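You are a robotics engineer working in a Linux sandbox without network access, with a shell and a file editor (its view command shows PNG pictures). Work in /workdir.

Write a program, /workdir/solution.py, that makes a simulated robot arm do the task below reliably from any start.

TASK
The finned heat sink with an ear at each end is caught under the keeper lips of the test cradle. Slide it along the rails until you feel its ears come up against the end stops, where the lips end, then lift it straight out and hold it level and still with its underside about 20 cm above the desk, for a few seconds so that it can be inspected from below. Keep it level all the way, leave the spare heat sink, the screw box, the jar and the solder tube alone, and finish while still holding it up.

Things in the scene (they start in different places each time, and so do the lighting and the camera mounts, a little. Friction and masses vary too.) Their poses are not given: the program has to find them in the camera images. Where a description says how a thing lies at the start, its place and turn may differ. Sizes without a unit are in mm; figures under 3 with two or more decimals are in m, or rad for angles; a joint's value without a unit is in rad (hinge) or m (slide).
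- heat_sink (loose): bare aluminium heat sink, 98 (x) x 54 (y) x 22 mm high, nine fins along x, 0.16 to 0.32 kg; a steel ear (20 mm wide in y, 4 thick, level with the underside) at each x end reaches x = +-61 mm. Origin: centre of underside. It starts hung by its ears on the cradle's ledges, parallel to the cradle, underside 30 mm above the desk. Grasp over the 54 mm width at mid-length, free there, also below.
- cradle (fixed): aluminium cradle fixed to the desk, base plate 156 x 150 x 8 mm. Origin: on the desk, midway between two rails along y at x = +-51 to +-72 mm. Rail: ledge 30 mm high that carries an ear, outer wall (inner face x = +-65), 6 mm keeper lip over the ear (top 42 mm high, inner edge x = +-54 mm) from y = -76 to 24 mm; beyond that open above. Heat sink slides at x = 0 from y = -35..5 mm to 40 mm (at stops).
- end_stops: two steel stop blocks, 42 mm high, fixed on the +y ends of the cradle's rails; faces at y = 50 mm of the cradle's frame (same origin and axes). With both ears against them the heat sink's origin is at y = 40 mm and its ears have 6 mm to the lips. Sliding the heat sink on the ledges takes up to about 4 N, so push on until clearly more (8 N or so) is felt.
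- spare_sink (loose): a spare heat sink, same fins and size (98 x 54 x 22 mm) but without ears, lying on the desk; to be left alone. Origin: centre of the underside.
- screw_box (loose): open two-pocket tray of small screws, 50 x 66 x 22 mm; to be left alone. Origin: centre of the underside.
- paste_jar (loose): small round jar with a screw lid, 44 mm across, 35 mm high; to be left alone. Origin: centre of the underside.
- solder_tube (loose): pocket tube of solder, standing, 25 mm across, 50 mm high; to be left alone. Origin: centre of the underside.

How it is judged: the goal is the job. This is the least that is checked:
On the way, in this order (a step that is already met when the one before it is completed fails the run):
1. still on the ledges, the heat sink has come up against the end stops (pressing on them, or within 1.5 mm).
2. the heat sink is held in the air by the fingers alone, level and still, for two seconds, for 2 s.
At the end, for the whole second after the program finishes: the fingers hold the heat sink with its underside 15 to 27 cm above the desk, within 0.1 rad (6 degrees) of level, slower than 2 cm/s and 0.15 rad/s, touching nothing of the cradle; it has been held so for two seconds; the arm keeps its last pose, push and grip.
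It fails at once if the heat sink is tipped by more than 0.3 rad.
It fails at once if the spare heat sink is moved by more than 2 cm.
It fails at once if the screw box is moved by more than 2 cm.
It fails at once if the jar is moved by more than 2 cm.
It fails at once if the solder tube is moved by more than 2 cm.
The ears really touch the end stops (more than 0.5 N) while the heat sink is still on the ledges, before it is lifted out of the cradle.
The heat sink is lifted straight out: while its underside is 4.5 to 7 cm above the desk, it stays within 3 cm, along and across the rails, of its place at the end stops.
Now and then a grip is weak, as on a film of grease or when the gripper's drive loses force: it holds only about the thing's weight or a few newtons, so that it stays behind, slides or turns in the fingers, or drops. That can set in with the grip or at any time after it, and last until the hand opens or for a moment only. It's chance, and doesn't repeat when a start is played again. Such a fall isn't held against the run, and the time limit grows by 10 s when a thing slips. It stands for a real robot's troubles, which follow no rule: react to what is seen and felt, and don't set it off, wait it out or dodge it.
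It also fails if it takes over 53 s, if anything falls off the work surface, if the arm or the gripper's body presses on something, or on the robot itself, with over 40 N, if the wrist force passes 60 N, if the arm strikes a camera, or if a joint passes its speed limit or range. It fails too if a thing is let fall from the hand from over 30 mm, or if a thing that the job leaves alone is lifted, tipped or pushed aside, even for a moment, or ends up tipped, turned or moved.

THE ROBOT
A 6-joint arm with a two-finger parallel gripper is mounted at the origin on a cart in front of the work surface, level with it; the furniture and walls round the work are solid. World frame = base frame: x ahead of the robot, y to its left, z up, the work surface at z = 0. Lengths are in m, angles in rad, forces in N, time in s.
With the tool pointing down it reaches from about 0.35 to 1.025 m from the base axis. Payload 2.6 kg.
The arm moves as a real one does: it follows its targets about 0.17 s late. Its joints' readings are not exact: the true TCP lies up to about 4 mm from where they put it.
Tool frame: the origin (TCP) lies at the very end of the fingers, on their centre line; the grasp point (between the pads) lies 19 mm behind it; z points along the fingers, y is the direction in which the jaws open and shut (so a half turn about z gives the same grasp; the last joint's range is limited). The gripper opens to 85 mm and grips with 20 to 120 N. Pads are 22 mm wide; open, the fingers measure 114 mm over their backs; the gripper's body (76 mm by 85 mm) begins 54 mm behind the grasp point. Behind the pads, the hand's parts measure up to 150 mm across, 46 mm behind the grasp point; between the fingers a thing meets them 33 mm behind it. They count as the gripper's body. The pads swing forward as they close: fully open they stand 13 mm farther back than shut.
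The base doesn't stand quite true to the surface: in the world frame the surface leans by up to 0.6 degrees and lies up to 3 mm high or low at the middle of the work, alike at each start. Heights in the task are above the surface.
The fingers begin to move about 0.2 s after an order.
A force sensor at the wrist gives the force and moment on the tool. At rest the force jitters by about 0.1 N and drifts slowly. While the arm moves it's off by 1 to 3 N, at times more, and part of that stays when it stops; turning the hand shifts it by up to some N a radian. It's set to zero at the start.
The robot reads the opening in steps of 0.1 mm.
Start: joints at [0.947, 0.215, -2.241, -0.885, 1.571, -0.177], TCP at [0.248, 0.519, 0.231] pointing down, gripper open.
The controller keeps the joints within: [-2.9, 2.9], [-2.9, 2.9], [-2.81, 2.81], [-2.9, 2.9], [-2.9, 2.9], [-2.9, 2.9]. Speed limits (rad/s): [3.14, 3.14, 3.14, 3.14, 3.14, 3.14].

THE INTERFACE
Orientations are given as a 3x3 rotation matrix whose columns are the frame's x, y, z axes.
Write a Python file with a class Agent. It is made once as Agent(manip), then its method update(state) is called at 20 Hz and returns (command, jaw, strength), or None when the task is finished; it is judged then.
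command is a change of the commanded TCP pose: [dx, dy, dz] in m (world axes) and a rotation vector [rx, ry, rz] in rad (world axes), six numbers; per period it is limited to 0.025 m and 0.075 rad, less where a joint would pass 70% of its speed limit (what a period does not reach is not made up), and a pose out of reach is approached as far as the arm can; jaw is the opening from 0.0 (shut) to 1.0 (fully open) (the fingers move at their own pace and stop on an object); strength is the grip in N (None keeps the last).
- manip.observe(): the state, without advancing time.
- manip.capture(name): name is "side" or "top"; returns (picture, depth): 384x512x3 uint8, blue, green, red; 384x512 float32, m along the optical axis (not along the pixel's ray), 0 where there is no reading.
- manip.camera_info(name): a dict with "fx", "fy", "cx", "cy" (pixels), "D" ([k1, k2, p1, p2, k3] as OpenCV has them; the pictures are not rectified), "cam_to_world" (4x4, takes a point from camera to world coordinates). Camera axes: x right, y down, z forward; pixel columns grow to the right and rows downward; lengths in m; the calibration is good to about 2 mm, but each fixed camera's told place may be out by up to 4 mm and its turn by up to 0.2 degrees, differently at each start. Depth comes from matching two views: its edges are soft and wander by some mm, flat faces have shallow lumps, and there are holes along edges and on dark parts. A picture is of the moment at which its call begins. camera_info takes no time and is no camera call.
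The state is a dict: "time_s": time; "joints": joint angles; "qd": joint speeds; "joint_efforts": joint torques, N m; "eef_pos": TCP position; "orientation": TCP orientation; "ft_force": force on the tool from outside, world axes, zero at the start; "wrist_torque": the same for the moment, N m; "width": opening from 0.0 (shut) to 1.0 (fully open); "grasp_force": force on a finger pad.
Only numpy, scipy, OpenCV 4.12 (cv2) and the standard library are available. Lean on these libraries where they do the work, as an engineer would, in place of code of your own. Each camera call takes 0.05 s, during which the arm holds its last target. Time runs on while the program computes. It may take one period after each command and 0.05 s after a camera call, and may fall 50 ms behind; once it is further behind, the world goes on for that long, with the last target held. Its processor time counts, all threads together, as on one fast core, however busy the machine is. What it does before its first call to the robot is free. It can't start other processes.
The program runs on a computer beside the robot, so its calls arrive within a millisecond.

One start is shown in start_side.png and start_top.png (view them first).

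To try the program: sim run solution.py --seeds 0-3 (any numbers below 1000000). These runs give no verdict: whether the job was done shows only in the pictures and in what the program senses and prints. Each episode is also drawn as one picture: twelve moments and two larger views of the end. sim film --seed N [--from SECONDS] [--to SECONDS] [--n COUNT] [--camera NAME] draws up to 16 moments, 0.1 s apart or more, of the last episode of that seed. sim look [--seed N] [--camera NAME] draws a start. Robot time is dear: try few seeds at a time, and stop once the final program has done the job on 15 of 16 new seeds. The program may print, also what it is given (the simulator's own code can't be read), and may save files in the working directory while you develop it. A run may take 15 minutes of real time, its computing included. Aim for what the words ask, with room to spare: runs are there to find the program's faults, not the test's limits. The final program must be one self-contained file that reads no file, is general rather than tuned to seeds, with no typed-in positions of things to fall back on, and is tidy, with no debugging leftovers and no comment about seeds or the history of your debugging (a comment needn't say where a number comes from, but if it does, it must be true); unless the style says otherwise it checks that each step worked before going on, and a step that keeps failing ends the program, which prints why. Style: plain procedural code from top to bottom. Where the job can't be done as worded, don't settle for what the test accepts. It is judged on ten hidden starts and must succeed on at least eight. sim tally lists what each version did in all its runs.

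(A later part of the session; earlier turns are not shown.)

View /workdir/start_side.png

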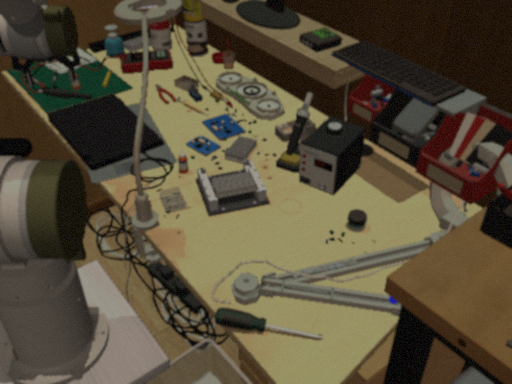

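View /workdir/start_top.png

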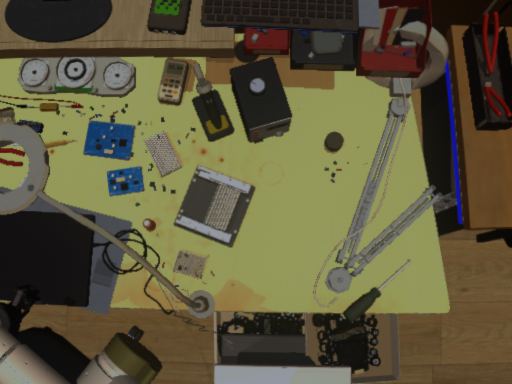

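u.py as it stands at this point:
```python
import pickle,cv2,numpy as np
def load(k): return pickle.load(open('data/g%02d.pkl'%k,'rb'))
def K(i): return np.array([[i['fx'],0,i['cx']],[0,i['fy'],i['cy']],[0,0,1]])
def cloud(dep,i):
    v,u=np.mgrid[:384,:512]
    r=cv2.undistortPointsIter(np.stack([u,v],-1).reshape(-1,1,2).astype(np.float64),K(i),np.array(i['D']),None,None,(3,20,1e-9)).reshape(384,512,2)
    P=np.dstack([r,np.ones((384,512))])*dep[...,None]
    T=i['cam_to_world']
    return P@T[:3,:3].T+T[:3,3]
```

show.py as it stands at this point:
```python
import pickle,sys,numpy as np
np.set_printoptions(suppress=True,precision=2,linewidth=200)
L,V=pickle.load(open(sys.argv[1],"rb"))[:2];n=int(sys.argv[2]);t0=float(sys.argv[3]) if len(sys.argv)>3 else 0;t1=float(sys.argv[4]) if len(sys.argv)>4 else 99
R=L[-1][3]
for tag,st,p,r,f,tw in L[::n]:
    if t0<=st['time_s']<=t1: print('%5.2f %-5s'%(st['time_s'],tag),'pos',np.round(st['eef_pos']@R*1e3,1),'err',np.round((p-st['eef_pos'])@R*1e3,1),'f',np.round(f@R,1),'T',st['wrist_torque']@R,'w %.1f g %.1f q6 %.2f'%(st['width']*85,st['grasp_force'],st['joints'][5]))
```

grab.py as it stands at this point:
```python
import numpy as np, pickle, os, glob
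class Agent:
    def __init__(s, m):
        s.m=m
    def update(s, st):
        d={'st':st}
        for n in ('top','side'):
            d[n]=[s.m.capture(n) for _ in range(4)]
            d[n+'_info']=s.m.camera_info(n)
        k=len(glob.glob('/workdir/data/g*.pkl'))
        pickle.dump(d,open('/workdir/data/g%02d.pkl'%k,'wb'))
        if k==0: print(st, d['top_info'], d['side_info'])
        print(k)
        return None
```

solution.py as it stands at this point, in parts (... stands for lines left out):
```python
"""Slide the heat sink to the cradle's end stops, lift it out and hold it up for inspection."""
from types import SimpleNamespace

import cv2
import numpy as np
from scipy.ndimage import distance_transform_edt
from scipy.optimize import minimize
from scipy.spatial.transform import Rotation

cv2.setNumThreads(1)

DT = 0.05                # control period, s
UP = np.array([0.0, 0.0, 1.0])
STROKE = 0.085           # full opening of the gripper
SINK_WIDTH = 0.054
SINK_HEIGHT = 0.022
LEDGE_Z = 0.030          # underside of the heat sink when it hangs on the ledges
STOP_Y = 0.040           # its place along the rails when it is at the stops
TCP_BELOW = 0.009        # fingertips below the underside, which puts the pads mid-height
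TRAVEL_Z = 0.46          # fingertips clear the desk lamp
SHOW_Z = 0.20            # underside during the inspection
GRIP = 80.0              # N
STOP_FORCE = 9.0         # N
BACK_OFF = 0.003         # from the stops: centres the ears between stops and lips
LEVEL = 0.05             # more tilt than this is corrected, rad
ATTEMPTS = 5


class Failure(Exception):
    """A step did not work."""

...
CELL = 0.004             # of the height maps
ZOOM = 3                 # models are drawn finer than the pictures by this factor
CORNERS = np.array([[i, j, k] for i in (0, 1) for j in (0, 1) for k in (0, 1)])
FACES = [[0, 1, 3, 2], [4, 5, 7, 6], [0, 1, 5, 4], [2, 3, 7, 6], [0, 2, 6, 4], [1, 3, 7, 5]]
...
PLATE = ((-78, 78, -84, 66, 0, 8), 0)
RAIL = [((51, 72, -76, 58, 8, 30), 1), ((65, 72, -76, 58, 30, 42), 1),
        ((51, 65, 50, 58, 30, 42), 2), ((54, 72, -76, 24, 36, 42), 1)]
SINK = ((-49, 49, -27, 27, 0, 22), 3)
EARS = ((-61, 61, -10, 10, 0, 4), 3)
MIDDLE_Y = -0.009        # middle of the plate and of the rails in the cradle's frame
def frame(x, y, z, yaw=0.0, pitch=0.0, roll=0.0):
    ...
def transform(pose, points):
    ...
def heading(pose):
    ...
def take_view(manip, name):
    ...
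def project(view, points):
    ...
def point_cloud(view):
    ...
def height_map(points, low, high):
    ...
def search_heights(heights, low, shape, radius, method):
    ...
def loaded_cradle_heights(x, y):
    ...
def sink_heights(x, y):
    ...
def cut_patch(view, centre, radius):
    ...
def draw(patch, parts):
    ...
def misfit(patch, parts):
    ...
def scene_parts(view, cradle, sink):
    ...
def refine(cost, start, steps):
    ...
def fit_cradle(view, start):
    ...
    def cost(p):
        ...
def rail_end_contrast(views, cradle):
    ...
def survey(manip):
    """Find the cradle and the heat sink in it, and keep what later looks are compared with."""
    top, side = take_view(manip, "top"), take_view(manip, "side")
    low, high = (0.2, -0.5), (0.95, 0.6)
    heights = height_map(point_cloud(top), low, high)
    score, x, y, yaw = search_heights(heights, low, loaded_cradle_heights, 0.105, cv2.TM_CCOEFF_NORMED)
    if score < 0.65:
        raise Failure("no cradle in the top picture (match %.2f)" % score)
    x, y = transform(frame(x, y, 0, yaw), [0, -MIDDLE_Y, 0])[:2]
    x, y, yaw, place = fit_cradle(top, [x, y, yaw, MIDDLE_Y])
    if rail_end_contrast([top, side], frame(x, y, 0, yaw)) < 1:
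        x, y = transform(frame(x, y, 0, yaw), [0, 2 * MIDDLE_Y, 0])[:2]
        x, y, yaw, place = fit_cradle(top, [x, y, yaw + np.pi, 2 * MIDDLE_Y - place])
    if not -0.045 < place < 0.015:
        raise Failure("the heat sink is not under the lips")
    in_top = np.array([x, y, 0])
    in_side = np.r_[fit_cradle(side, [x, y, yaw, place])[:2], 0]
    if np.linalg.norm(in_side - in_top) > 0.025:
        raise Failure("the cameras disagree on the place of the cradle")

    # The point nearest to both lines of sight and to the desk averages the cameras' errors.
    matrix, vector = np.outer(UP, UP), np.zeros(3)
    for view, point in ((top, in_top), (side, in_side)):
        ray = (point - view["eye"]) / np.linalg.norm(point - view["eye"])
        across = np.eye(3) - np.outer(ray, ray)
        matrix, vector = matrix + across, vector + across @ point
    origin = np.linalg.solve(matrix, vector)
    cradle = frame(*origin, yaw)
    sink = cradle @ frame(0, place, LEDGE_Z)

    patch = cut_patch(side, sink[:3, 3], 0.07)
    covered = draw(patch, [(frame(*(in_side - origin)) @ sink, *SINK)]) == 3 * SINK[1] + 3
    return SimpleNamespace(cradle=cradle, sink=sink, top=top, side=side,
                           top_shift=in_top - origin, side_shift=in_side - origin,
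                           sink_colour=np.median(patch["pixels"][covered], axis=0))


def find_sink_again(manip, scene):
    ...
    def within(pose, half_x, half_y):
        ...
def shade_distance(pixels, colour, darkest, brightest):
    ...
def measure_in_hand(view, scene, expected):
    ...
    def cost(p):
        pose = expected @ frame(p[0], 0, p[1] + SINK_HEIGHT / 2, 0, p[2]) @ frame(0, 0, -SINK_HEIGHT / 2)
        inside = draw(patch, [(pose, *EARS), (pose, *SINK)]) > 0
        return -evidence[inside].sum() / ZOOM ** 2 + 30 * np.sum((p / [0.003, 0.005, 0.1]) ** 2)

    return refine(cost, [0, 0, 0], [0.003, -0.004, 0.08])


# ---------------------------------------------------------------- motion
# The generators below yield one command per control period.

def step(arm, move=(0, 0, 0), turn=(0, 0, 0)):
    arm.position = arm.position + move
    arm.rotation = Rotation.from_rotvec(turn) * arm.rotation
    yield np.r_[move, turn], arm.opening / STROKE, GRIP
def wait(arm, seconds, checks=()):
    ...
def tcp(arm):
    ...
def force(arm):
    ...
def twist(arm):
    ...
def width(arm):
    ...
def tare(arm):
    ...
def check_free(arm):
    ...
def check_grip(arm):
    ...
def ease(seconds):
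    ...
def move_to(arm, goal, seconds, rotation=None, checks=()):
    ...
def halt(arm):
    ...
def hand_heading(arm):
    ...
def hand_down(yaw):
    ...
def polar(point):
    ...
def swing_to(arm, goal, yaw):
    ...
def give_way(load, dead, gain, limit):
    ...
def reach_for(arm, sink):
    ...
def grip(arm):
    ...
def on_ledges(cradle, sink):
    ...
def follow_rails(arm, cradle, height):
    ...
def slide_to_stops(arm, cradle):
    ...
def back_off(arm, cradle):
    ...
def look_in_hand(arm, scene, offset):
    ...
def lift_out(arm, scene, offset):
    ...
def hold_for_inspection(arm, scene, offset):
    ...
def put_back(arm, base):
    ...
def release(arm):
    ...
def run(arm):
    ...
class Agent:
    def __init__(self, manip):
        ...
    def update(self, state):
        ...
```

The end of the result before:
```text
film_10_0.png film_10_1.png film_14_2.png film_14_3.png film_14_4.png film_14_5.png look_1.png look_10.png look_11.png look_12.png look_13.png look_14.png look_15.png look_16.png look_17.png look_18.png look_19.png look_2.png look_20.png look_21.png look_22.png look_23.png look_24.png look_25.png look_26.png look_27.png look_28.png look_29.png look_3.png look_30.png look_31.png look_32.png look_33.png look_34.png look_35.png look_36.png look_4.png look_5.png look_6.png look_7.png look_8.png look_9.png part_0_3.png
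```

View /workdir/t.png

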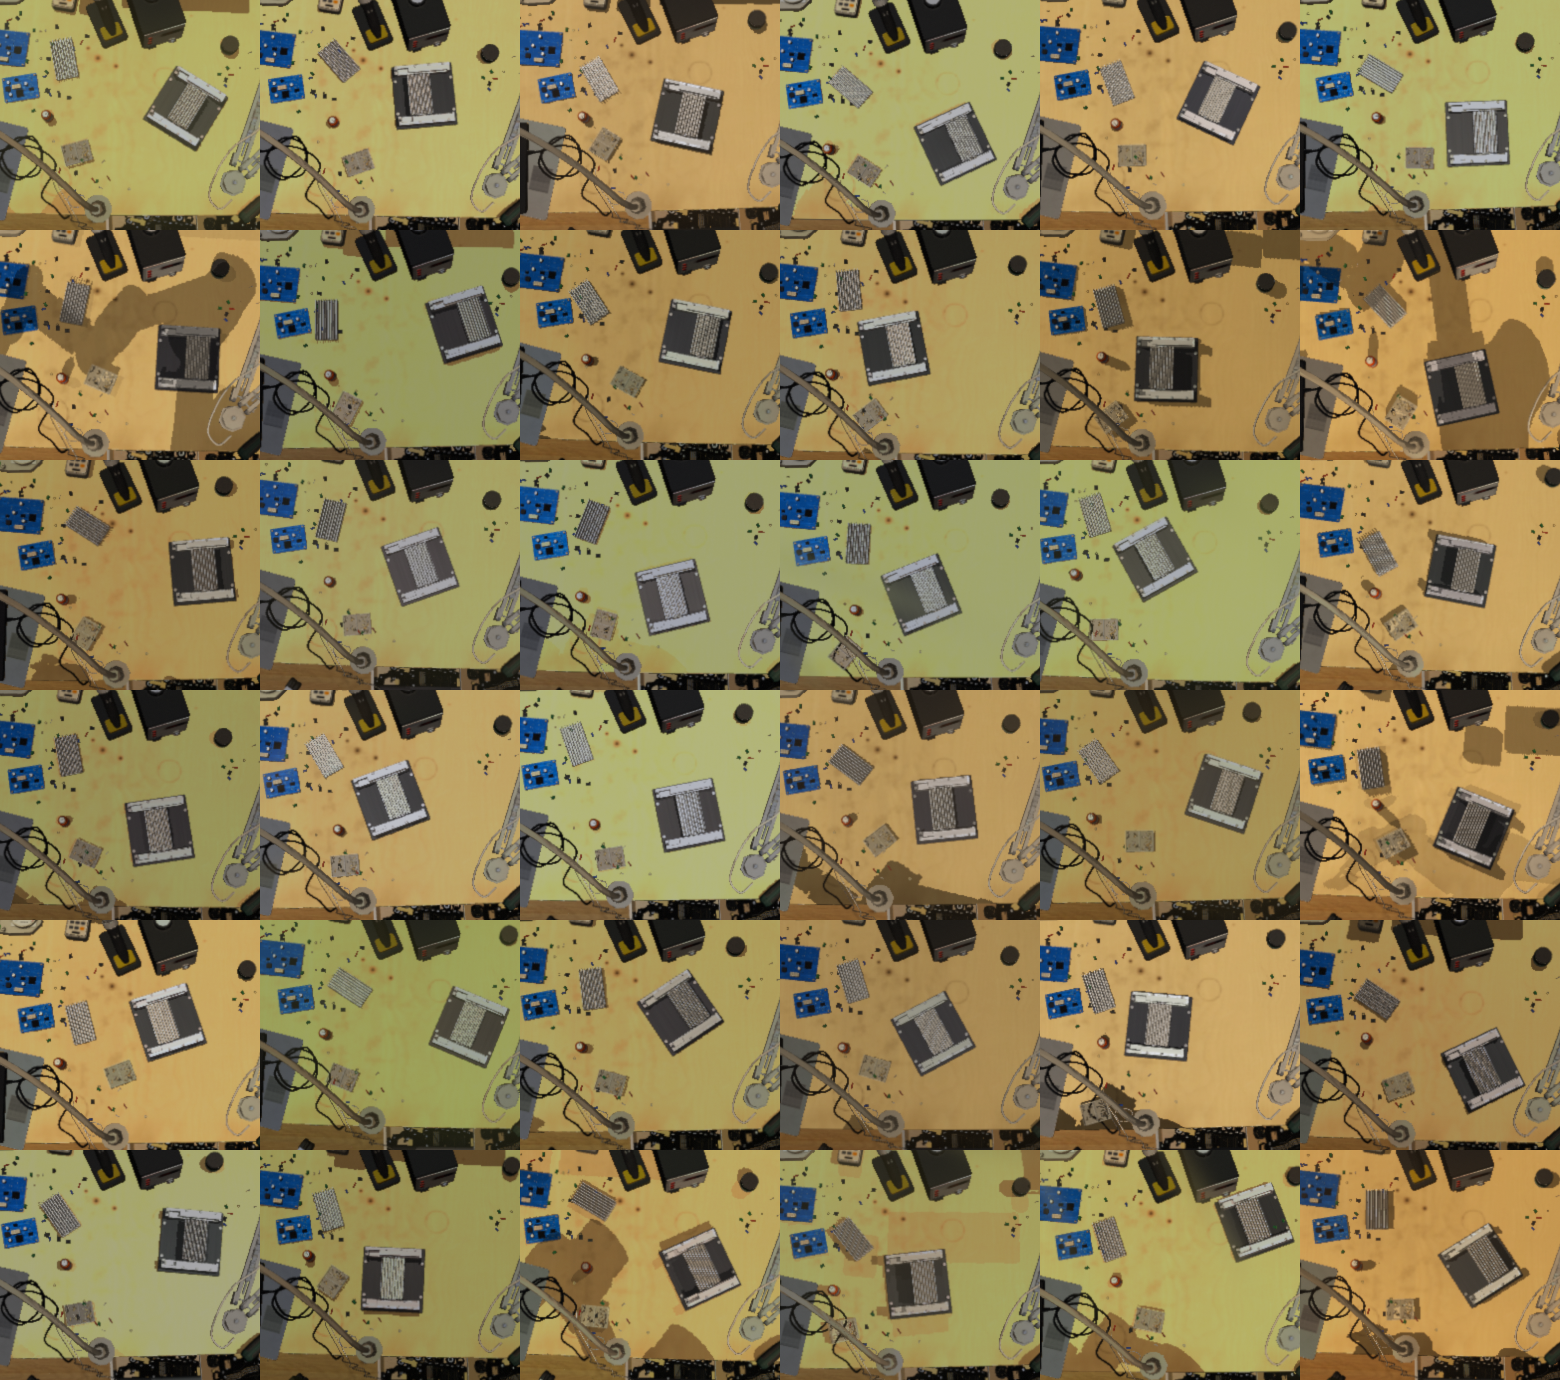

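```bash
cd /workdir; python3 - <<'E'
s=open('solution.py').read()
head=s[:s.index('# ---------------------------------------------------------------- motion')]
head=head.replace('''TCP_BELOW = 0.009        # fingertips below the underside, which puts the pads mid-height
''','''PAD_DEPTH = 0.020        # fingertips beyond the middle of the heat sink
LOOSE = 0.062            # opening with which the fingers push it without holding it
''').replace("LEVEL = 0.05 ","CLEARANCE = 0.03         # wanted between the arm and the tall things on the desk\nLEVEL = 0.05 ")
head=head.replace("from scipy.spatial.transform","from scipy.spatial import KDTree\nfrom scipy.spatial.transform")
head=head.replace("    heights = height_map(point_cloud(top), low, high)\n","    points = point_cloud(top)\n    heights = height_map(points, low, high)\n")
head=head.replace('''top=top, side=side,
''','''top=top, side=side,
                           obstacles=KDTree(points[(points[:, 2] > 0.075) & (points[:, 2] < TRAVEL_Z - 0.05)]),
''')
tail='''# ---------------------------------------------------------------- choice of the grasp

def polar(point):
    return np.array([np.hypot(point[0], point[1]), np.arctan2(point[1], point[0])])


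def hand_rotation(yaw, lean=0.0):
    """Fingers down, leaning about the jaw axis, which leaves the pads upright."""
    return Rotation.from_euler("ZYX", [yaw, lean, np.pi])


def arm_clearance(scene, position, rotation):
    """Room round hand and wrist, which are modelled as rows of spheres."""
    _, jaw_axis, pointing = rotation.as_matrix().T
    wrist = position - 0.24 * pointing
    radius, angle = polar(wrist)
    angle -= np.arcsin(0.101 / radius)
    left = np.array([-np.sin(angle), np.cos(angle), 0])
    link = np.cross(left, pointing)
    housing = wrist + 0.235 * link / np.linalg.norm(link)
    knuckles = position - 0.07 * pointing
    rows = [(knuckles - 0.055 * jaw_axis, knuckles + 0.055 * jaw_axis, 0.025), (knuckles, wrist, 0.043),
            (wrist, housing, 0.043), (housing, housing - 0.11 * left, 0.055)]
    # The third nearest point counts, as single depth readings stray.
    return min(scene.obstacles.query(np.linspace(a, b, 12), k=[3])[0].min() - size for a, b, size in rows)


def plan_grasp(scene, sink):
    """The most upright grasp that keeps the arm clear all the way: (fingertips, rotation)."""
    middle = transform(sink, [0, 0, SINK_HEIGHT / 2])
    middle[2] = max(middle[2], PAD_DEPTH + 0.004)
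    end = middle
    if on_ledges(scene.cradle, sink):
        end = transform(scene.cradle, [0, STOP_Y + 0.005, LEDGE_Z + SINK_HEIGHT / 2])
    path = [place + rise * UP for place in (middle, end) for rise in np.linspace(0, 0.2, 6)]
    # Of the two equal grasps, take the one that keeps the last joint near mid-range.
    outward = polar(middle)[1]
    yaw = outward + (heading(sink) - outward + np.pi / 2) % np.pi - np.pi / 2
    options = []
    for lean in np.radians([0, 8, -8, 16, -16, 24, -24]):
        rotation = hand_rotation(yaw, lean)
        tips = rotation.apply([0, 0, PAD_DEPTH])
        room = min(arm_clearance(scene, place + tips, rotation) for place in path)
        options.append((room, middle + tips, rotation))
        if room > CLEARANCE:
            break
    return max(options, key=lambda option: option[0])[1:]


def on_ledges(cradle, sink):
    local = np.linalg.inv(cradle) @ sink
    return (abs(local[0, 3]) < 0.009 and -0.06 < local[1, 3] < STOP_Y + 0.006
            and abs(local[2, 3] - LEDGE_Z) < 0.006 and abs(local[1, 0]) < 0.15)


# ---------------------------------------------------------------- motion
# The generators below yield one command per control period.

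def tcp(arm):
    return np.array(arm.state["eef_pos"])


def force(arm):
    return arm.state["ft_force"] - arm.force_zero


def twist(arm):
    return arm.state["wrist_torque"][2] - arm.twist_zero


def width(arm):
    return arm.state["width"] * STROKE


def hand_heading(arm):
    return heading(arm.rotation.as_matrix())


def between_pads(arm):
    return abs(width(arm) - SINK_WIDTH) < 0.006


def check_free(arm):
    if np.linalg.norm(force(arm)) > 15:
        raise Failure("unexpected contact")


def check_grip(arm):
    if not between_pads(arm):
        raise Failure("the heat sink is not between the pads")
    if arm.state["grasp_force"] < GRIP / 2:
        raise Failure("the grip is weak")


def step(arm, move=(0, 0, 0), turn=(0, 0, 0), checks=()):
    arm.position = arm.position + move
    arm.rotation = Rotation.from_rotvec(turn) * arm.rotation
    yield np.r_[move, turn], arm.opening / STROKE, GRIP
    for check in checks:
        check(arm)


def wait(arm, seconds, checks=()):
    for _ in range(round(seconds / DT)):
        yield from step(arm, checks=checks)


def tare(arm):
    readings = []
    for _ in range(4):
        yield from step(arm)
        readings.append([*arm.state["ft_force"], arm.state["wrist_torque"][2]])
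    mean = np.mean(readings, axis=0)
    arm.force_zero, arm.twist_zero = mean[:3], mean[3]


def ease(seconds, distance, turn):
    """Shares of the way, one per period: smooth, and within the limits of a command."""
    seconds = max(seconds, 4.2 * distance, 1.4 * np.linalg.norm(turn))
    t = np.linspace(0, 1, int(np.ceil(seconds / DT)) + 1)
    return np.diff(t ** 3 * (10 - 15 * t + 6 * t ** 2))


def turn_to(arm, rotation):
    return np.zeros(3) if rotation is None else (rotation * arm.rotation.inv()).as_rotvec()


def move_to(arm, goal, seconds, rotation=None, checks=()):
    move, turn = goal - arm.position, turn_to(arm, rotation)
    for share in ease(seconds, np.linalg.norm(move), turn):
        yield from step(arm, share * move, share * turn, checks)


def halt(arm):
    """Bring the target back to where the arm is."""
    yield from step(arm, np.clip(tcp(arm) - arm.position, -0.014, 0.014))


def swing_to(arm, goal, rotation):
    """Rise, swing round the base at travel height and stop over the goal with the hand open."""
    rise = abs(TRAVEL_Z - arm.position[2])
    if rise > 0.005:
        yield from move_to(arm, np.r_[arm.position[:2], TRAVEL_Z], 0.6 + 3 * rise)
    arm.opening = STROKE
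    start, turn = polar(arm.position), turn_to(arm, rotation)
    way = polar(goal) - start
    shares = ease(1.5, np.hypot(way[0], (start[0] + max(way[0], 0)) * way[1]), turn)
    for share, done in zip(shares, np.cumsum(shares)):
        radius, angle = start + done * way
        point = np.array([radius * np.cos(angle), radius * np.sin(angle), TRAVEL_Z])
        yield from step(arm, point - arm.position, share * turn)


def set_fingers(arm, opening, seconds):
    """Move the fingers, the hand giving way sideways if one of them meets resistance first."""
    arm.opening = opening
    for _ in range(round(seconds / DT)):
        load = force(arm) * [1, 1, 0]
        yield from step(arm, np.clip(0.001 * (load - np.clip(load, -5, 5)), -0.01, 0.01) * DT)


# ---------------------------------------------------------------- the steps of the job

def reach_for(arm, scene, sink):
    """Put the open fingers round the heat sink."""
    grasp, rotation = plan_grasp(scene, sink)
    hover = grasp + 0.06 * UP
    yield from swing_to(arm, grasp, rotation)
    yield from move_to(arm, hover, 1.8)
    yield from wait(arm, 0.2)
    yield from tare(arm)
    if np.linalg.norm(tcp(arm) - hover) > 0.008:
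        arm.position = tcp(arm)
        yield from move_to(arm, hover, 1.0)
    yield from move_to(arm, grasp, 1.5, checks=[check_free])
    yield from wait(arm, 0.3, [check_free])
    yield from tare(arm)
    arm.position = tcp(arm)


def push_to_stops(arm, cradle):
    """Push with one pad, so that the heat sink rides on the ledges and squares itself on the stops."""
    along = cradle[:3, 1]
    yield from set_fingers(arm, LOOSE, 0.5)
    stops = transform(cradle, [0, STOP_Y + (LOOSE - SINK_WIDTH) / 2, 0])
    pressed = 0
    while pressed < 6:
        left = (stops - tcp(arm)) @ along
        if left < -0.02 or (stops - arm.position) @ along < -0.03:
            raise Failure("the end stops were not felt")
        pressing = -force(arm) @ along > STOP_FORCE
        pressed = pressed + 1 if pressing else 0
        speed = 0.0 if pressing else np.clip(2 * (left - 0.012), 0.006, 0.025)
        yield from step(arm, speed * DT * along)
    if left > 0.015:
        raise Failure("the heat sink jammed short of the end stops")
    # One ear alone would turn the hand with a lever of 55 mm.
    if abs(twist(arm)) > 0.035 * -force(arm) @ along:
        raise Failure("only one ear bears on the stops")


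def centre_on_gap(arm, cradle):
    """Go back until closing the fingers draws the ears midway between stops and lips."""
    along = cradle[:3, 1]
    goal = tcp(arm) - ((width(arm) - SINK_WIDTH) / 2 + BACK_OFF) * along
    yield from move_to(arm, goal, 0.4)
    # The joints stick when they reverse, so the target leads by part of the remaining error.
    for _ in range(50):
        error = goal - tcp(arm)
        if abs(error @ along) < 0.001:
            yield from move_to(arm, goal, DT)
            return
        yield from step(arm, goal + 0.3 * (error @ along) * along - arm.position)
    raise Failure("the arm did not come away from the stops")


def look_in_hand(arm, scene, offset):
    expected = frame(*(tcp(arm) + offset), hand_heading(arm))
    return measure_in_hand(take_view(arm.manip, "side"), scene, expected)


def lift_out(arm, scene, offset):
    """Lift straight up, slowly while the ears pass the lips, and see that the heat sink follows."""
    base, checks = arm.position.copy(), [check_grip, check_free]
    for _ in range(16):
        yield from step(arm, 0.012 * DT * UP, checks=checks)
    yield from move_to(arm, base + 0.04 * UP, 1.0, checks=checks)
    yield from wait(arm, 0.2, checks)
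    _, shift, tilt = look_in_hand(arm, scene, offset)
    if shift < -0.008 or abs(tilt) > 0.18:
        raise Failure("the heat sink slipped in the fingers")
    show = np.r_[base[:2], scene.cradle[2, 3] + SHOW_Z - offset[2]]
    yield from move_to(arm, show, 2.0, checks=[check_grip])
    yield from wait(arm, 0.4, [check_grip])


def hold_for_inspection(arm, scene, offset):
    """Level the heat sink if need be, then watch that it stays as it is."""
    first = look_in_hand(arm, scene, offset)
    if abs(first[2]) > LEVEL:
        jaw_axis = frame(0, 0, 0, hand_heading(arm))[:3, 1]
        level = Rotation.from_rotvec(-first[2] * jaw_axis) * arm.rotation
        yield from move_to(arm, arm.position, 0.8, level, [check_grip])
        yield from wait(arm, 0.4, [check_grip])
        first = look_in_hand(arm, scene, offset)
    for _ in range(6):
        yield from wait(arm, 0.5, [check_grip])
        now = look_in_hand(arm, scene, offset)
        if abs(now[1] - first[1]) > 0.004 or abs(now[2]) > 1.5 * LEVEL:
            raise Failure("the heat sink slides or turns in the fingers")


def put_back(arm, base, rotation):
    """Lower what is still in the fingers to where it was lifted from. True if it got there."""
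    yield from halt(arm)
    way = np.r_[base[:2], min(arm.position[2], base[2] + 0.035)] - arm.position
    turn = turn_to(arm, rotation)
    for share in ease(0.3 + 8 * abs(way[2]), np.linalg.norm(way), turn):
        if width(arm) < 0.01:
            return False
        yield from step(arm, share * way, share * turn)
    while width(arm) > 0.01 and force(arm)[2] < 4 and arm.position[2] > base[2] - 0.004:
        yield from step(arm, -0.018 * DT * UP)
    yield from halt(arm)
    return between_pads(arm) and abs(tcp(arm)[2] - base[2]) < 0.004


def look_again(arm, scene):
    """Swing the arm out of the top camera's way and find the heat sink."""
    aside = frame(0, 0, 0, 0.65)
    goal = transform(aside, scene.cradle[:3, 3])
    yield from swing_to(arm, goal, hand_rotation(polar(goal)[1]))
    yield from wait(arm, 0.1)
    return find_sink_again(arm.manip, scene)


def run(arm):
    scene = survey(arm.manip)
    cradle, sink = scene.cradle, scene.sink
    fingers_round_it = False
    for attempt in range(1, ATTEMPTS + 1):
        lift_off = None
        try:
            if not fingers_round_it:
                yield from reach_for(arm, scene, sink)
            if on_ledges(cradle, sink):
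                yield from push_to_stops(arm, cradle)
                yield from centre_on_gap(arm, cradle)
                sink = cradle @ frame(0, STOP_Y - BACK_OFF, LEDGE_Z)
            lift_off = arm.position.copy(), arm.rotation
            yield from set_fingers(arm, 0.0, 0.8)
            check_grip(arm)
            offset = sink[:3, 3] - tcp(arm)
            yield from lift_out(arm, scene, offset)
            yield from hold_for_inspection(arm, scene, offset)
            print("Done: the heat sink is held up, level and still.")
            return
        except Failure as failure:
            print("Attempt %d, at %.1f s: %s" % (attempt, arm.state["time_s"], failure))

        if lift_off:
            fingers_round_it = yield from put_back(arm, *lift_off)
        else:
            fingers_round_it = False
            yield from halt(arm)
        yield from set_fingers(arm, SINK_WIDTH + 0.022, 0.7)
        if not fingers_round_it and attempt < ATTEMPTS:
            sink = yield from look_again(arm, scene)
    raise Failure("no attempt worked")


'''
open('solution.py','w').write(head+tail+s[s.index('class Agent'):])
E
cat >> logger.txt <<'E'
_pg=plan_grasp
def plan_grasp(scene,sink):
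    p,r=_pg(scene,sink);print('lean',np.degrees(r.as_euler('ZYX')).round(1),'room %.3f'%arm_clearance(scene,p,r));return p,r
E
cat > off.py <<'E'
from u import *
import solution as S,glob
class M:
    def __init__(s,d):s.d=d
    def camera_info(s,n):return s.d[n+'_info']
    def capture(s,n):return s.d[n][0]
for k in range(8):
    m=M(load(k));s=S.survey(m);p,r=S.plan_grasp(s,s.sink)
    e=S.transform(s.cradle,[0,.045,.041]);y=r.as_euler('ZYX')[0]
    print(k,np.degrees(r.as_euler('ZYX')).round(),[round(S.arm_clearance(s,e+S.hand_rotation(y,l).apply([0,0,.02]),S.hand_rotation(y,l)),3) for l in np.radians([-16,0,8,16,24])])
E
python3 off.py; cat solution.py logger.txt > dev.py; rm data/s_*; sim run dev.py --seeds 3-5;  sim run dev.py --seeds 134
```

```text
0 [  6.   0. 180.] [np.float64(0.082), np.float64(0.102), np.float64(0.094), np.float64(0.079), np.float64(0.06)]
1 [ 31.   0. 180.] [np.float64(0.062), np.float64(0.068), np.float64(0.073), np.float64(0.077), np.float64(0.083)]
2 [-28.   0. 180.] [np.float64(0.01), np.float64(0.049), np.float64(0.068), np.float64(0.085), np.float64(0.102)]
3 [-24.   0. 180.] [np.float64(0.033), np.float64(0.069), np.float64(0.087), np.float64(0.106), np.float64(0.122)]
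4 [-29.   0. 180.] [np.float64(0.075), np.float64(0.068), np.float64(0.062), np.float64(0.056), np.float64(0.05)]
5 [-33.   8. 180.] [np.float64(-0.029), np.float64(0.014), np.float64(0.035), np.float64(0.055), np.float64(0.072)]
6 [ -9.   0. 180.] [np.float64(0.056), np.float64(0.085), np.float64(0.103), np.float64(0.088), np.float64(0.07)]
7 [-19.   0. 180.] [np.float64(0.03), np.float64(0.055), np.float64(0.076), np.float64(0.074), np.float64(0.058)]
seed 3: ran (26.33 s, 0.48 s of it while the program computed)
  peaks (forces smoothed over 0.04 s; joint_speed as a share of its limit): {'wrist_N': 11.08, 'joint_speed': 0.44}
  printed:
    cradle [ 0.5388  0.0036 -0.0008] 5.8
    lean [  5.8   0.  180. ] room 0.110
      hand [0.25 1.51 0.03]
      hand [-1.67  3.36  0.02]
      hand [-1.87  3.44  0.01]
      hand [-0.73  2.94  0.03]
      hand [-0.14  3.19  0.02]
      hand [-1.03  3.62  0.03]
      hand [-1.87  3.27  0.02]
      hand [-1.04  3.33  0.02]
    Done: the heat sink is held up, level and still.
    data/s_35440.pkl
seed 4: ran (31.32 s, 0.47 s of it while the program computed)
  peaks (forces smoothed over 0.04 s; joint_speed as a share of its limit): {'wrist_N': 13.12, 'joint_speed': 0.45}
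  printed:
    cradle [ 0.5344  0.003  -0.0014] -29.0
    lean [-29.   0. 180.] room 0.103
    Attempt 1, at 16.8 s: the grip is weak
      hand [1.27 2.21 0.05]
      hand [1.82 2.58 0.02]
      hand [1.65 2.42 0.02]
      hand [1.85 2.4  0.02]
      hand [1.86 2.3  0.02]
      hand [1.84 2.37 0.02]
      hand [1.89 2.34 0.02]
      hand [1.64 2.36 0.02]
    Done: the heat sink is held up, level and still.
    data/s_35611.pkl
seed 5: ran (25.45 s, 0.4 s of it while the program computed)
  peaks (forces smoothed over 0.04 s; joint_speed as a share of its limit): {'wrist_N': 18.18, 'joint_speed': 0.45}
  printed:
    cradle [0.4765 0.2215 0.    ] -33.2
    lean [-33.2   8.  180. ] room 0.070
      hand [1.08 5.76 0.03]
      hand [-0.3   3.73  0.03]
      hand [0.31 4.07 0.02]
      hand [0.58 4.75 0.04]
      hand [-0.45  4.14  0.02]
      hand [0.42 4.73 0.04]
      hand [1.27 3.78 0.04]
      hand [1.25 3.88 0.04]
    Done: the heat sink is held up, level and still.
    data/s_32998.pkl
seed 3 drawn, picture: /workdir/pics/film_17_3.png
seed 4 drawn, picture: /workdir/pics/film_17_4.png
seed 5 drawn, picture: /workdir/pics/film_17_5.png
3 run
seed 134: stopped at 7.30 s: the force at the wrist passed 60 N (7.3 s, 0.71 s of it while the program computed)
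  peaks (forces smoothed over 0.04 s; joint_speed as a share of its limit): {'wrist_N': 62.01, 'joint_speed': 0.43}
  printed:
    cradle [0.8003 0.0514 0.001 ] -162.1
    lean [ 17.9 -16.  180. ] room -0.038
seed 134 drawn, picture: /workdir/pics/film_18_134.png
1 run
```

```bash
cd /workdir; python3 show.py data/s_35611.pkl 3 8.5 24 | cut -c1-150
cat > grab.py <<'E'
import pickle
class Agent:
    def __init__(s, m): s.m=m
    def update(s, st):
        d={}
        for n in ('top','side'):
            d[n]=[s.m.capture(n)]; d[n+'_info']=s.m.camera_info(n)
        k='g%d'%(d['top_info']['cam_to_world'][0,3]*1e6)
        pickle.dump(d,open('/workdir/data/%s.pkl'%k,'wb')); print(k)
E
for s in 106-107 109-111 123 132 134; do sim run grab.py --seeds $s | grep -E "^seed|^ +g" | paste - -; done
```

```text
 8.62 reach_fo pos [ 466.1 -243.9  -21.1] err [-0.4  1.1  1.4] f [-0.  -0.3 -0.2] T [ 0.08 -0.01  0.03] w 85.0 g 0.0 q6 0.29
 8.77 reach_fo pos [ 466.  -243.9  -20.9] err [-0.3  1.1  1.3] f [-0.4 -0.2  0. ] T [ 0.05 -0.01  0.03] w 85.0 g 0.0 q6 0.29
 8.92 push_to_ pos [ 466.  -243.9  -20.9] err [ 0.  -0.  -0.1] f [ 0.  -0.1 -0. ] T [ 0.05 -0.03  0.03] w 85.0 g 0.0 q6 0.29
 9.07 push_to_ pos [ 466.  -243.9  -20.8] err [ 0.   0.  -0.1] f [ 0.2  0.2 -0. ] T [ 0.07 -0.02  0.01] w 79.5 g 0.0 q6 0.29
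 9.22 push_to_ pos [ 466.  -243.9  -20.8] err [ 0.1 -0.  -0.1] f [ 0.3 -0.1 -0.2] T [ 0.06 -0.01  0.01] w 62.2 g 0.0 q6 0.29
 9.37 push_to_ pos [ 466.  -243.9  -20.8] err [ 0.1 -2.5 -0.1] f [ 0.1  0.2 -0.2] T [ 0.05 -0.02 -0.  ] w 62.0 g 0.0 q6 0.29
 9.52 push_to_ pos [ 467.  -244.2  -21.2] err [-1.  -5.9  0.2] f [ 0.6  0.3 -0.3] T [ 0.04 -0.02  0.01] w 62.0 g 0.0 q6 0.29
 9.67 push_to_ pos [ 467.9 -247.6  -21.7] err [-1.8 -6.3  0.8] f [ 0.6 -0.2 -0.7] T [ 0.07 -0.01  0.01] w 62.0 g 0.0 q6 0.30
 9.82 push_to_ pos [ 466.5 -251.6  -20.6] err [-0.5 -6.  -0.3] f [ 1.2  2.3 -0.4] T [-0.17  0.06  0.  ] w 62.0 g 0.1 q6 0.31
 9.97 push_to_ pos [ 465.8 -255.8  -20. ] err [ 0.2 -5.6 -0.9] f [ 0.7  1.3 -0.7] T [-0.08  0.01  0.02] w 62.0 g 0.3 q6 0.31
10.12 push_to_ pos [ 465.3 -259.7  -19.5] err [ 0.7 -5.5 -1.4] f [ 0.1  0.9 -0.3] T [-0.08  0.    0.02] w 62.0 g 0.3 q6 0.32
10.27 push_to_ pos [ 465.  -263.4  -19.1] err [ 1.  -5.5 -1.8] f [-0.2  0.8 -0.2] T [-0.07 -0.02  0.02] w 62.0 g 0.3 q6 0.33
10.42 push_to_ pos [ 465.4 -267.3  -19.9] err [ 0.7 -5.3 -1. ] f [-0.6  0.3  0.3] T [-0.02 -0.05  0.01] w 62.0 g 0.3 q6 0.33
10.57 push_to_ pos [ 465.7 -271.2  -20.4] err [ 0.3 -5.2 -0.5] f [0.3 0.4 0.4] T [ 0.   -0.02  0.03] w 62.0 g 0.2 q6 0.34
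10.72 push_to_ pos [ 465.8 -275.   -20.7] err [ 0.2 -5.2 -0.3] f [0.1 1.  0.6] T [-0.01 -0.    0.02] w 62.0 g 0.2 q6 0.35
10.87 push_to_ pos [ 465.9 -278.7  -20.7] err [ 0.2 -5.2 -0.2] f [-0.4  0.6  0.1] T [ 0.   -0.04  0.02] w 62.0 g 0.2 q6 0.35
11.02 push_to_ pos [ 465.9 -282.5  -20.8] err [ 0.1 -5.1 -0.1] f [0.2 0.4 0.2] T [-0.01 -0.02  0.03] w 62.0 g 0.2 q6 0.36
11.17 push_to_ pos [ 465.9 -286.2  -20.8] err [ 0.1 -4.1 -0.2] f [0.1 0.7 0.1] T [ 0.01 -0.02  0.02] w 62.0 g 0.2 q6 0.37
11.32 push_to_ pos [ 465.9 -289.3  -20.8] err [ 0.1 -2.8 -0.1] f [-0.2  0.5  0.7] T [ 0.01 -0.04  0.03] w 62.0 g 0.2 q6 0.37
11.47 push_to_ pos [ 465.9 -291.4  -20.8] err [ 0.2 -1.7 -0.1] f [0.1 0.6 0. ] T [ 0.   -0.02  0.02] w 62.0 g 0.2 q6 0.37
11.62 push_to_ pos [ 465.9 -292.7  -20.8] err [ 0.1 -1.3 -0.1] f [-0.1  0.6  0.6] T [-0.01 -0.02  0.03] w 62.0 g 0.2 q6 0.38
11.77 push_to_ pos [ 465.9 -293.7  -20.8] err [ 0.1 -1.2 -0.1] f [0.3 0.6 0.4] T [ 0.01 -0.02  0.01] w 62.0 g 0.2 q6 0.38
11.92 push_to_ pos [ 465.9 -294.7  -20.8] err [ 0.1 -1.1 -0.1] f [ 0.1  0.7 -0.1] T [-0.02 -0.    0.03] w 62.0 g 0.2 q6 0.38
12.07 push_to_ pos [ 465.9 -295.7  -20.8] err [ 0.1 -1.1 -0.1] f [0.2 0.3 0.2] T [-0.02 -0.    0.02] w 62.0 g 0.2 q6 0.38
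12.22 push_to_ pos [ 465.9 -296.6  -20.8] err [ 0.2 -1.1 -0.1] f [0.1 0.2 0.2] T [-0.02 -0.02  0.04] w 62.0 g 0.2 q6 0.38
12.37 push_to_ pos [ 465.9 -297.5  -20.8] err [ 0.1 -1.  -0.1] f [ 0.5  0.4 -0.3] T [-0.01 -0.    0.02] w 62.0 g 0.2 q6 0.38
12.52 push_to_ pos [ 465.9 -298.4  -20.8] err [ 0.2 -1.1 -0.1] f [0.1 0.4 0.2] T [-0.01 -0.03  0.03] w 62.0 g 0.2 q6 0.39
12.67 push_to_ pos [ 465.9 -299.3  -20.8] err [ 0.2 -1.  -0.1] f [ 0.   0.3 -0.2] T [-0.04 -0.02  0.02] w 62.0 g 0.2 q6 0.39
12.82 push_to_ pos [ 465.9 -300.2  -20.8] err [ 0.2 -1.  -0.1] f [ 0.2  0.5 -0.2] T [-0.04 -0.02  0.02] w 62.0 g 0.2 q6 0.39
12.97 push_to_ pos [ 465.9 -301.1  -20.8] err [ 0.2 -1.  -0.1] f [-0.   0.7 -0.4] T [-0.04 -0.02  0.01] w 62.0 g 0.2 q6 0.39
13.12 push_to_ pos [ 465.9 -302.   -20.8] err [ 0.2 -1.  -0.1] f [ 0.   0.7 -0.3] T [-0.04 -0.03  0.03] w 62.0 g 0.2 q6 0.39
13.27 push_to_ pos [ 465.9 -302.9  -20.8] err [ 0.2 -1.  -0.1] f [-0.2  0.6 -0.8] T [-0.04  0.01  0.02] w 62.0 g 0.2 q6 0.39
13.42 push_to_ pos [ 465.9 -303.8  -20.8] err [ 0.2 -1.  -0.1] f [-0.2  0.3 -0.4] T [-0.03 -0.03  0.03] w 62.0 g 0.2 q6 0.40
13.57 push_to_ pos [ 465.9 -304.7  -20.8] err [ 0.2 -1.  -0.1] f [ 0.2  0.5 -0.2] T [-0.05 -0.01  0.04] w 62.0 g 0.3 q6 0.40
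13.72 push_to_ pos [ 465.9 -305.6  -20.8] err [ 0.2 -1.  -0.1] f [-0.2  0.6 -0.4] T [-0.03 -0.01  0.01] w 62.0 g 0.3 q6 0.40
13.87 push_to_ pos [ 465.9 -306.5  -20.8] err [ 0.2 -1.  -0.1] f [ 0.3  0.7 -0. ] T [-0.04 -0.    0.02] w 62.0 g 0.3 q6 0.40
14.02 push_to_ pos [ 465.9 -307.4  -20.8] err [ 0.2 -1.1 -0.1] f [ 0.2  0.7 -0.9] T [-0.05 -0.    0.02] w 62.0 g 0.3 q6 0.40
14.17 push_to_ pos [ 465.9 -308.3  -20.8] err [ 0.2 -1.  -0.1] f [ 0.4  0.6 -0.6] T [-0.07 -0.01  0.02] w 62.0 g 0.3 q6 0.40
14.32 push_to_ pos [ 465.9 -309.2  -20.8] err [ 0.2 -1.  -0.1] f [ 0.1  0.5 -0.2] T [-0.05 -0.01  0.01] w 62.0 g 0.3 q6 0.40
14.47 push_to_ pos [ 465.9 -310.1  -20.8] err [ 0.2 -1.  -0.1] f [ 0.2  0.8 -0.8] T [-0.07 -0.    0.04] w 62.0 g 0.3 q6 0.41
14.62 push_to_ pos [ 465.9 -310.9  -20.8] err [ 0.1 -1.1 -0.1] f [ 0.3  1.1 -1. ] T [-0.16  0.02  0.01] w 62.0 g 0.5 q6 0.41
14.77 push_to_ pos [ 466.  -311.3  -20.7] err [ 0.1 -1.6 -0.2] f [ 0.1  3.4 -1.4] T [-0.6  -0.09  0.02] w 62.0 g 1.6 q6 0.41
14.92 push_to_ pos [ 466.  -311.4  -20.6] err [ 0.  -2.4 -0.4] f [-0.6  7.2 -2.8] T [-1.42 -0.2   0.01] w 62.0 g 3.5 q6 0.41
15.07 push_to_ pos [ 466.1 -311.4  -20.4] err [-0.  -2.7 -0.5] f [-2.  10.1 -4.6] T [-1.95 -0.49  0.07] w 62.0 g 4.8 q6 0.41
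15.22 push_to_ pos [ 466.1 -311.4  -20.4] err [-0.  -2.7 -0.5] f [-3.  11.5 -5.6] T [-2.28 -0.62  0.06] w 62.0 g 5.6 q6 0.41
15.37 centre_o pos [ 466.1 -311.4  -20.4] err [-0.  -1.7 -0.5] f [-2.6 11.7 -6. ] T [-2.3  -0.66  0.06] w 62.0 g 5.7 q6 0.41
15.52 centre_o pos [ 466.1 -311.4  -20.4] err [-0.   4.3 -0.2] f [-3.  11.8 -5.7] T [-2.31 -0.65  0.07] w 62.0 g 5.7 q6 0.41
15.67 centre_o pos [ 466.4 -311.3  -20.4] err [-0.3  6.9  0. ] f [-0.7  3.3 -1.7] T [-0.62 -0.28  0.06] w 62.0 g 1.6 q6 0.41
15.82 centre_o pos [ 466.7 -308.4  -21.3] err [-0.6  5.1  0.9] f [-0.3  0.2  0. ] T [ 0.06 -0.02  0.02] w 62.0 g 0.0 q6 0.40
15.97 centre_o pos [ 466.4 -305.2  -21.3] err [-0.3  0.7  0.9] f [-0.2  0.1  0.3] T [ 0.06 -0.02  0.02] w 62.0 g 0.0 q6 0.40
16.12 set_fing pos [ 466.5 -305.   -21.4] err [-0.4  0.6  0.9] f [ 0.2 -0.1  0.1] T [ 0.05 -0.03  0.01] w 62.0 g 0.0 q6 0.40
16.27 set_fing pos [ 466.5 -305.3  -21.4] err [-0.4  0.9  1. ] f [-0.7 -1.7 -0.5] T [ 0.36 -0.13  0.  ] w 56.1 g 0.4 q6 0.40
16.42 set_fing pos [ 467.  -305.3  -21.9] err [-0.9  0.9  1.5] f [-0.8  0.3 -4. ] T [ 0.11 -0.23  0.  ] w 51.7 g 89.0 q6 0.40
16.57 set_fing pos [ 466.9 -305.   -21.6] err [-0.8  0.6  1.2] f [ 0.5  0.7 -1.6] T [0.09 0.09 0.02] w 52.6 g 37.6 q6 0.40
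16.72 set_fing pos [ 466.3 -304.7  -20.7] err [-0.2  0.3  0.3] f [ 0.3 -0.5 -0.6] T [0.15 0.01 0.02] w 53.5 g 6.4 q6 0.40
16.87 put_back pos [ 466.1 -304.6  -20.5] err [ 0.   0.  -0.1] f [ 0.4 -0.3 -0.7] T [0.16 0.04 0.02] w 53.5 g 6.4 q6 0.40
17.02 put_back pos [ 466.1 -304.6  -20.5] err [-0.   0.2 -0.1] f [ 0.2 -0.2 -0.4] T [0.14 0.02 0.02] w 53.5 g 6.3 q6 0.40
17.17 put_back pos [ 466.1 -304.6  -20.5] err [-0.   0.2  0.8] f [ 0.1 -0.2 -0.6] T [ 0.15 -0.    0.01] w 53.5 g 6.3 q6 0.40
17.32 put_back pos [ 466.1 -304.6  -20.3] err [0.  0.2 3.3] f [ 0.1 -0.3 -1.6] T [0.13 0.02 0.03] w 53.5 g 6.4 q6 0.40
17.47 set_fing pos [ 464.9 -304.2  -17.3] err [ 0.1 -0.  -0.8] f [ 0.7 -0.6 -0.8] T [0.19 0.01 0.01] w 53.6 g 6.3 q6 0.40
17.62 set_fing pos [ 464.9 -304.1  -16.8] err [ 0.1 -0.1 -1.4] f [ 0.3  0.  -0. ] T [ 0.05 -0.05  0.02] w 53.6 g 6.2 q6 0.40
17.77 set_fing pos [ 465.  -304.1  -16.8] err [ 0.1 -0.1 -1.3] f [ 0.1 -0.2 -0.1] T [ 0.07 -0.02  0.02] w 66.4 g 0.0 q6 0.40
17.92 set_fing pos [ 464.4 -303.9  -16.6] err [ 0.6 -0.3 -1.6] f [ 0.1 -0.1 -0.1] T [ 0.08 -0.01  0.01] w 76.0 g 0.0 q6 0.40
18.07 set_fing pos [ 464.5 -303.9  -16.8] err [ 0.5 -0.3 -1.4] f [ 0.2  0.  -0.2] T [ 0.07 -0.01  0.03] w 76.0 g 0.0 q6 0.40
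18.22 push_to_ pos [ 464.4 -303.9  -16.7] err [ 0.6 -0.3 -1.4] f [0.6 0.2 0.1] T [ 0.05 -0.02  0.02] w 76.0 g 0.0 q6 0.40
18.37 push_to_ pos [ 464.7 -304.   -17.3] err [ 0.3 -0.2 -0.9] f [0.6 0.3 0.1] T [0.06 0.02 0.02] w 76.0 g 0.0 q6 0.40
18.52 push_to_ pos [ 465.  -304.1  -17.8] err [ 0.1 -0.1 -0.3] f [0.3 0.5 0. ] T [ 0.07 -0.02  0.01] w 62.0 g 0.0 q6 0.40
18.67 push_to_ pos [ 465.1 -304.1  -18. ] err [-0.  -0.4 -0.2] f [ 0.1  0.1 -0.1] T [ 0.05 -0.01  0.03] w 62.0 g 0.0 q6 0.40
18.82 push_to_ pos [ 465.1 -304.1  -18.1] err [-0.1 -1.3 -0.1] f [-0.   0.2 -0.2] T [ 0.07 -0.02  0.02] w 62.0 g 0.0 q6 0.40
18.97 push_to_ pos [ 465.  -304.3  -18.1] err [ 0.  -2.  -0.1] f [ 0.4  0.4 -0.1] T [ 0.04 -0.01  0.03] w 62.0 g 0.0 q6 0.40
19.12 push_to_ pos [ 464.3 -305.3  -18.1] err [ 0.7 -1.9 -0. ] f [-0.2  0.6  0.5] T [ 0.04 -0.02  0.01] w 62.0 g 0.0 q6 0.40
19.27 push_to_ pos [ 463.9 -306.4  -18.2] err [ 1.1 -1.7  0.1] f [0.1 0.6 0.1] T [ 0.05 -0.01  0.03] w 62.0 g 0.0 q6 0.40
19.42 push_to_ pos [ 464.5 -307.7  -18.1] err [ 0.6 -1.3 -0. ] f [-0.2  0.4  0.2] T [ 0.06 -0.03  0.01] w 62.0 g 0.0 q6 0.40
19.57 push_to_ pos [ 464.7 -308.7  -18.1] err [ 0.3 -1.2 -0.1] f [-0.1  0.7 -0.7] T [-0.06 -0.04  0.04] w 62.0 g 0.3 q6 0.40
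19.72 push_to_ pos [ 464.8 -309.6  -18. ] err [ 0.2 -1.2 -0.1] f [-0.3  0.8 -0.7] T [-0.05 -0.03  0.04] w 62.0 g 0.3 q6 0.41
19.87 push_to_ pos [ 464.8 -310.6  -18. ] err [ 0.2 -1.1 -0.2] f [-0.   0.8 -0.7] T [-0.06 -0.02  0.03] w 62.0 g 0.3 q6 0.41
20.02 push_to_ pos [ 464.9 -311.3  -17.9] err [ 0.1 -1.3 -0.2] f [ 0.2  1.8 -0.6] T [-0.28 -0.03  0.  ] w 62.0 g 0.8 q6 0.41
20.17 push_to_ pos [ 465.  -311.4  -17.9] err [ 0.1 -2.1 -0.3] f [-0.4  4.8 -0.7] T [-0.91 -0.12  0.02] w 62.0 g 2.4 q6 0.41
20.32 push_to_ pos [ 465.  -311.4  -17.7] err [ 0.  -3.  -0.4] f [-1.5  8.3 -2.4] T [-1.6  -0.34  0.03] w 62.0 g 4.0 q6 0.41
20.47 push_to_ pos [ 465.1 -311.4  -17.6] err [-0.  -3.  -0.5] f [-2.9 10.4 -4.1] T [-2.13 -0.57  0.05] w 62.0 g 5.3 q6 0.41
20.62 push_to_ pos [ 465.1 -311.4  -17.6] err [-0.1 -3.  -0.5] f [-2.8 11.5 -4.3] T [-2.28 -0.66  0.09] w 62.0 g 5.7 q6 0.41
20.77 centre_o pos [ 465.1 -311.4  -17.6] err [-0.  -0.2 -0.4] f [-3.1 11.5 -4.5] T [-2.28 -0.65  0.08] w 62.0 g 5.8 q6 0.41
20.92 centre_o pos [ 465.1 -311.4  -17.6] err [-0.   6.  -0.1] f [-3.1 11.6 -4.5] T [-2.27 -0.66  0.09] w 62.0 g 5.8 q6 0.41
21.07 centre_o pos [ 465.8 -310.8  -18.3] err [-0.7  8.3  0.7] f [-0.   0.1 -0.1] T [ 0.06 -0.02  0.01] w 62.0 g 0.0 q6 0.41
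21.22 centre_o pos [ 465.6 -306.8  -18.7] err [-0.5  3.1  1.1] f [ 0.1  0.3 -0. ] T [ 0.06 -0.05  0.02] w 62.0 g 0.0 q6 0.40
21.37 set_fing pos [ 465.6 -304.9  -18.8] err [-0.5  0.5  1.2] f [-0.2 -0.   0. ] T [ 0.05 -0.03  0.01] w 62.0 g 0.0 q6 0.40
21.52 set_fing pos [ 465.6 -305.   -18.9] err [-0.5  0.6  1.2] f [-0.1 -0.  -0.1] T [ 0.08 -0.01  0.02] w 62.0 g 0.0 q6 0.40
21.67 set_fing pos [ 465.9 -305.4  -19.5] err [-0.9  1.   1.8] f [-0.1 -0.7  0.4] T [ 0.14 -0.08  0.04] w 51.9 g 86.5 q6 0.40
21.82 set_fing pos [ 466.2 -305.4  -19.4] err [-1.1  1.   1.8] f [-1.8 -0.1 -8. ] T [ 0.16 -0.45  0.02] w 51.9 g 87.9 q6 0.40
21.97 set_fing pos [ 466.2 -305.4  -19.4] err [-1.1  1.   1.8] f [-2.2  0.1 -9.6] T [ 0.13 -0.55  0.  ] w 51.9 g 87.9 q6 0.40
22.12 set_fing pos [ 466.2 -305.4  -19.4] err [-1.1  1.   1.8] f [-2.2 -0.1 -9.2] T [ 0.13 -0.55  0.01] w 51.9 g 87.9 q6 0.40
22.27 lift_out pos [ 466.2 -305.4  -19.4] err [-1.1  1.  -0. ] f [-2.2  0.1 -9.2] T [ 0.13 -0.56  0.01] w 51.9 g 87.9 q6 0.40
22.42 lift_out pos [ 466.2 -305.4  -19.4] err [-1.1  1.  -1.8] f [ 0.  -1.2 -7.8] T [ 0.36 -0.11  0.  ] w 51.9 g 87.8 q6 0.40
22.57 lift_out pos [ 465.8 -304.9  -19.4] err [-0.7  0.5 -3.6] f [ 1.  -0.4 -3.1] T [0.19 0.07 0.02] w 51.9 g 87.2 q6 0.40
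22.72 lift_out pos [ 463.9 -304.1  -19.9] err [ 1.2 -0.3 -5. ] f [-0.   0.4  2.2] T [ 0.04 -0.04  0.02] w 51.9 g 86.6 q6 0.40
22.87 lift_out pos [ 464.4 -304.3  -22.9] err [ 0.7 -0.1 -3.7] f [0.2 0.3 2.2] T [ 0.05 -0.01  0.01] w 51.9 g 86.6 q6 0.40
23.02 lift_out pos [ 464.7 -304.5  -25.4] err [ 0.3  0.1 -2. ] f [-0.2 -0.1  2.1] T [ 0.07 -0.02  0.01] w 51.9 g 86.6 q6 0.40
23.17 lift_out pos [ 464.9 -304.6  -27. ] err [ 0.1  0.2 -3.3] f [-0.2  0.2  2.4] T [ 0.05 -0.03  0.01] w 51.9 g 86.6 q6 0.40
23.32 lift_out pos [ 464.7 -304.4  -28.8] err [ 0.4  0.1 -8.1] f [0.2 0.2 2.6] T [ 0.06 -0.03  0.02] w 51.9 g 86.6 q6 0.40
23.47 lift_out pos [ 464.7 -304.5  -34.1] err [  0.4   0.1 -11.2] f [-0.1  0.2  2.7] T [ 0.05 -0.01  0.03] w 51.9 g 86.6 q6 0.40
23.62 lift_out pos [ 465.  -304.6  -42.1] err [  0.1   0.2 -10.6] f [0.  0.2 3.2] T [ 0.07 -0.02  0.02] w 51.9 g 86.6 q6 0.40
23.77 lift_out pos [ 465.2 -304.7  -50.1] err [-0.1  0.3 -6.7] f [0.3 0.1 2.2] T [ 0.07 -0.02  0.03] w 51.9 g 86.6 q6 0.40
23.92 lift_out pos [ 465.2 -304.7  -55.5] err [-0.1  0.3 -2.1] f [0.2 0.4 2.3] T [ 0.05 -0.03  0.  ] w 51.9 g 86.6 q6 0.40
seed 106: ran (1.4 s)	    g320408
seed 107: ran (1.4 s)	    g330890
seed 109: ran (1.4 s)	    g332911
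seed 110: ran (1.4 s)	    g332025
seed 111: ran (1.4 s)	    g359353
seed 123: ran (1.4 s)	    g334934
seed 132: ran (1.4 s)	    g350668
seed 134: ran (1.4 s)	    g358335
```

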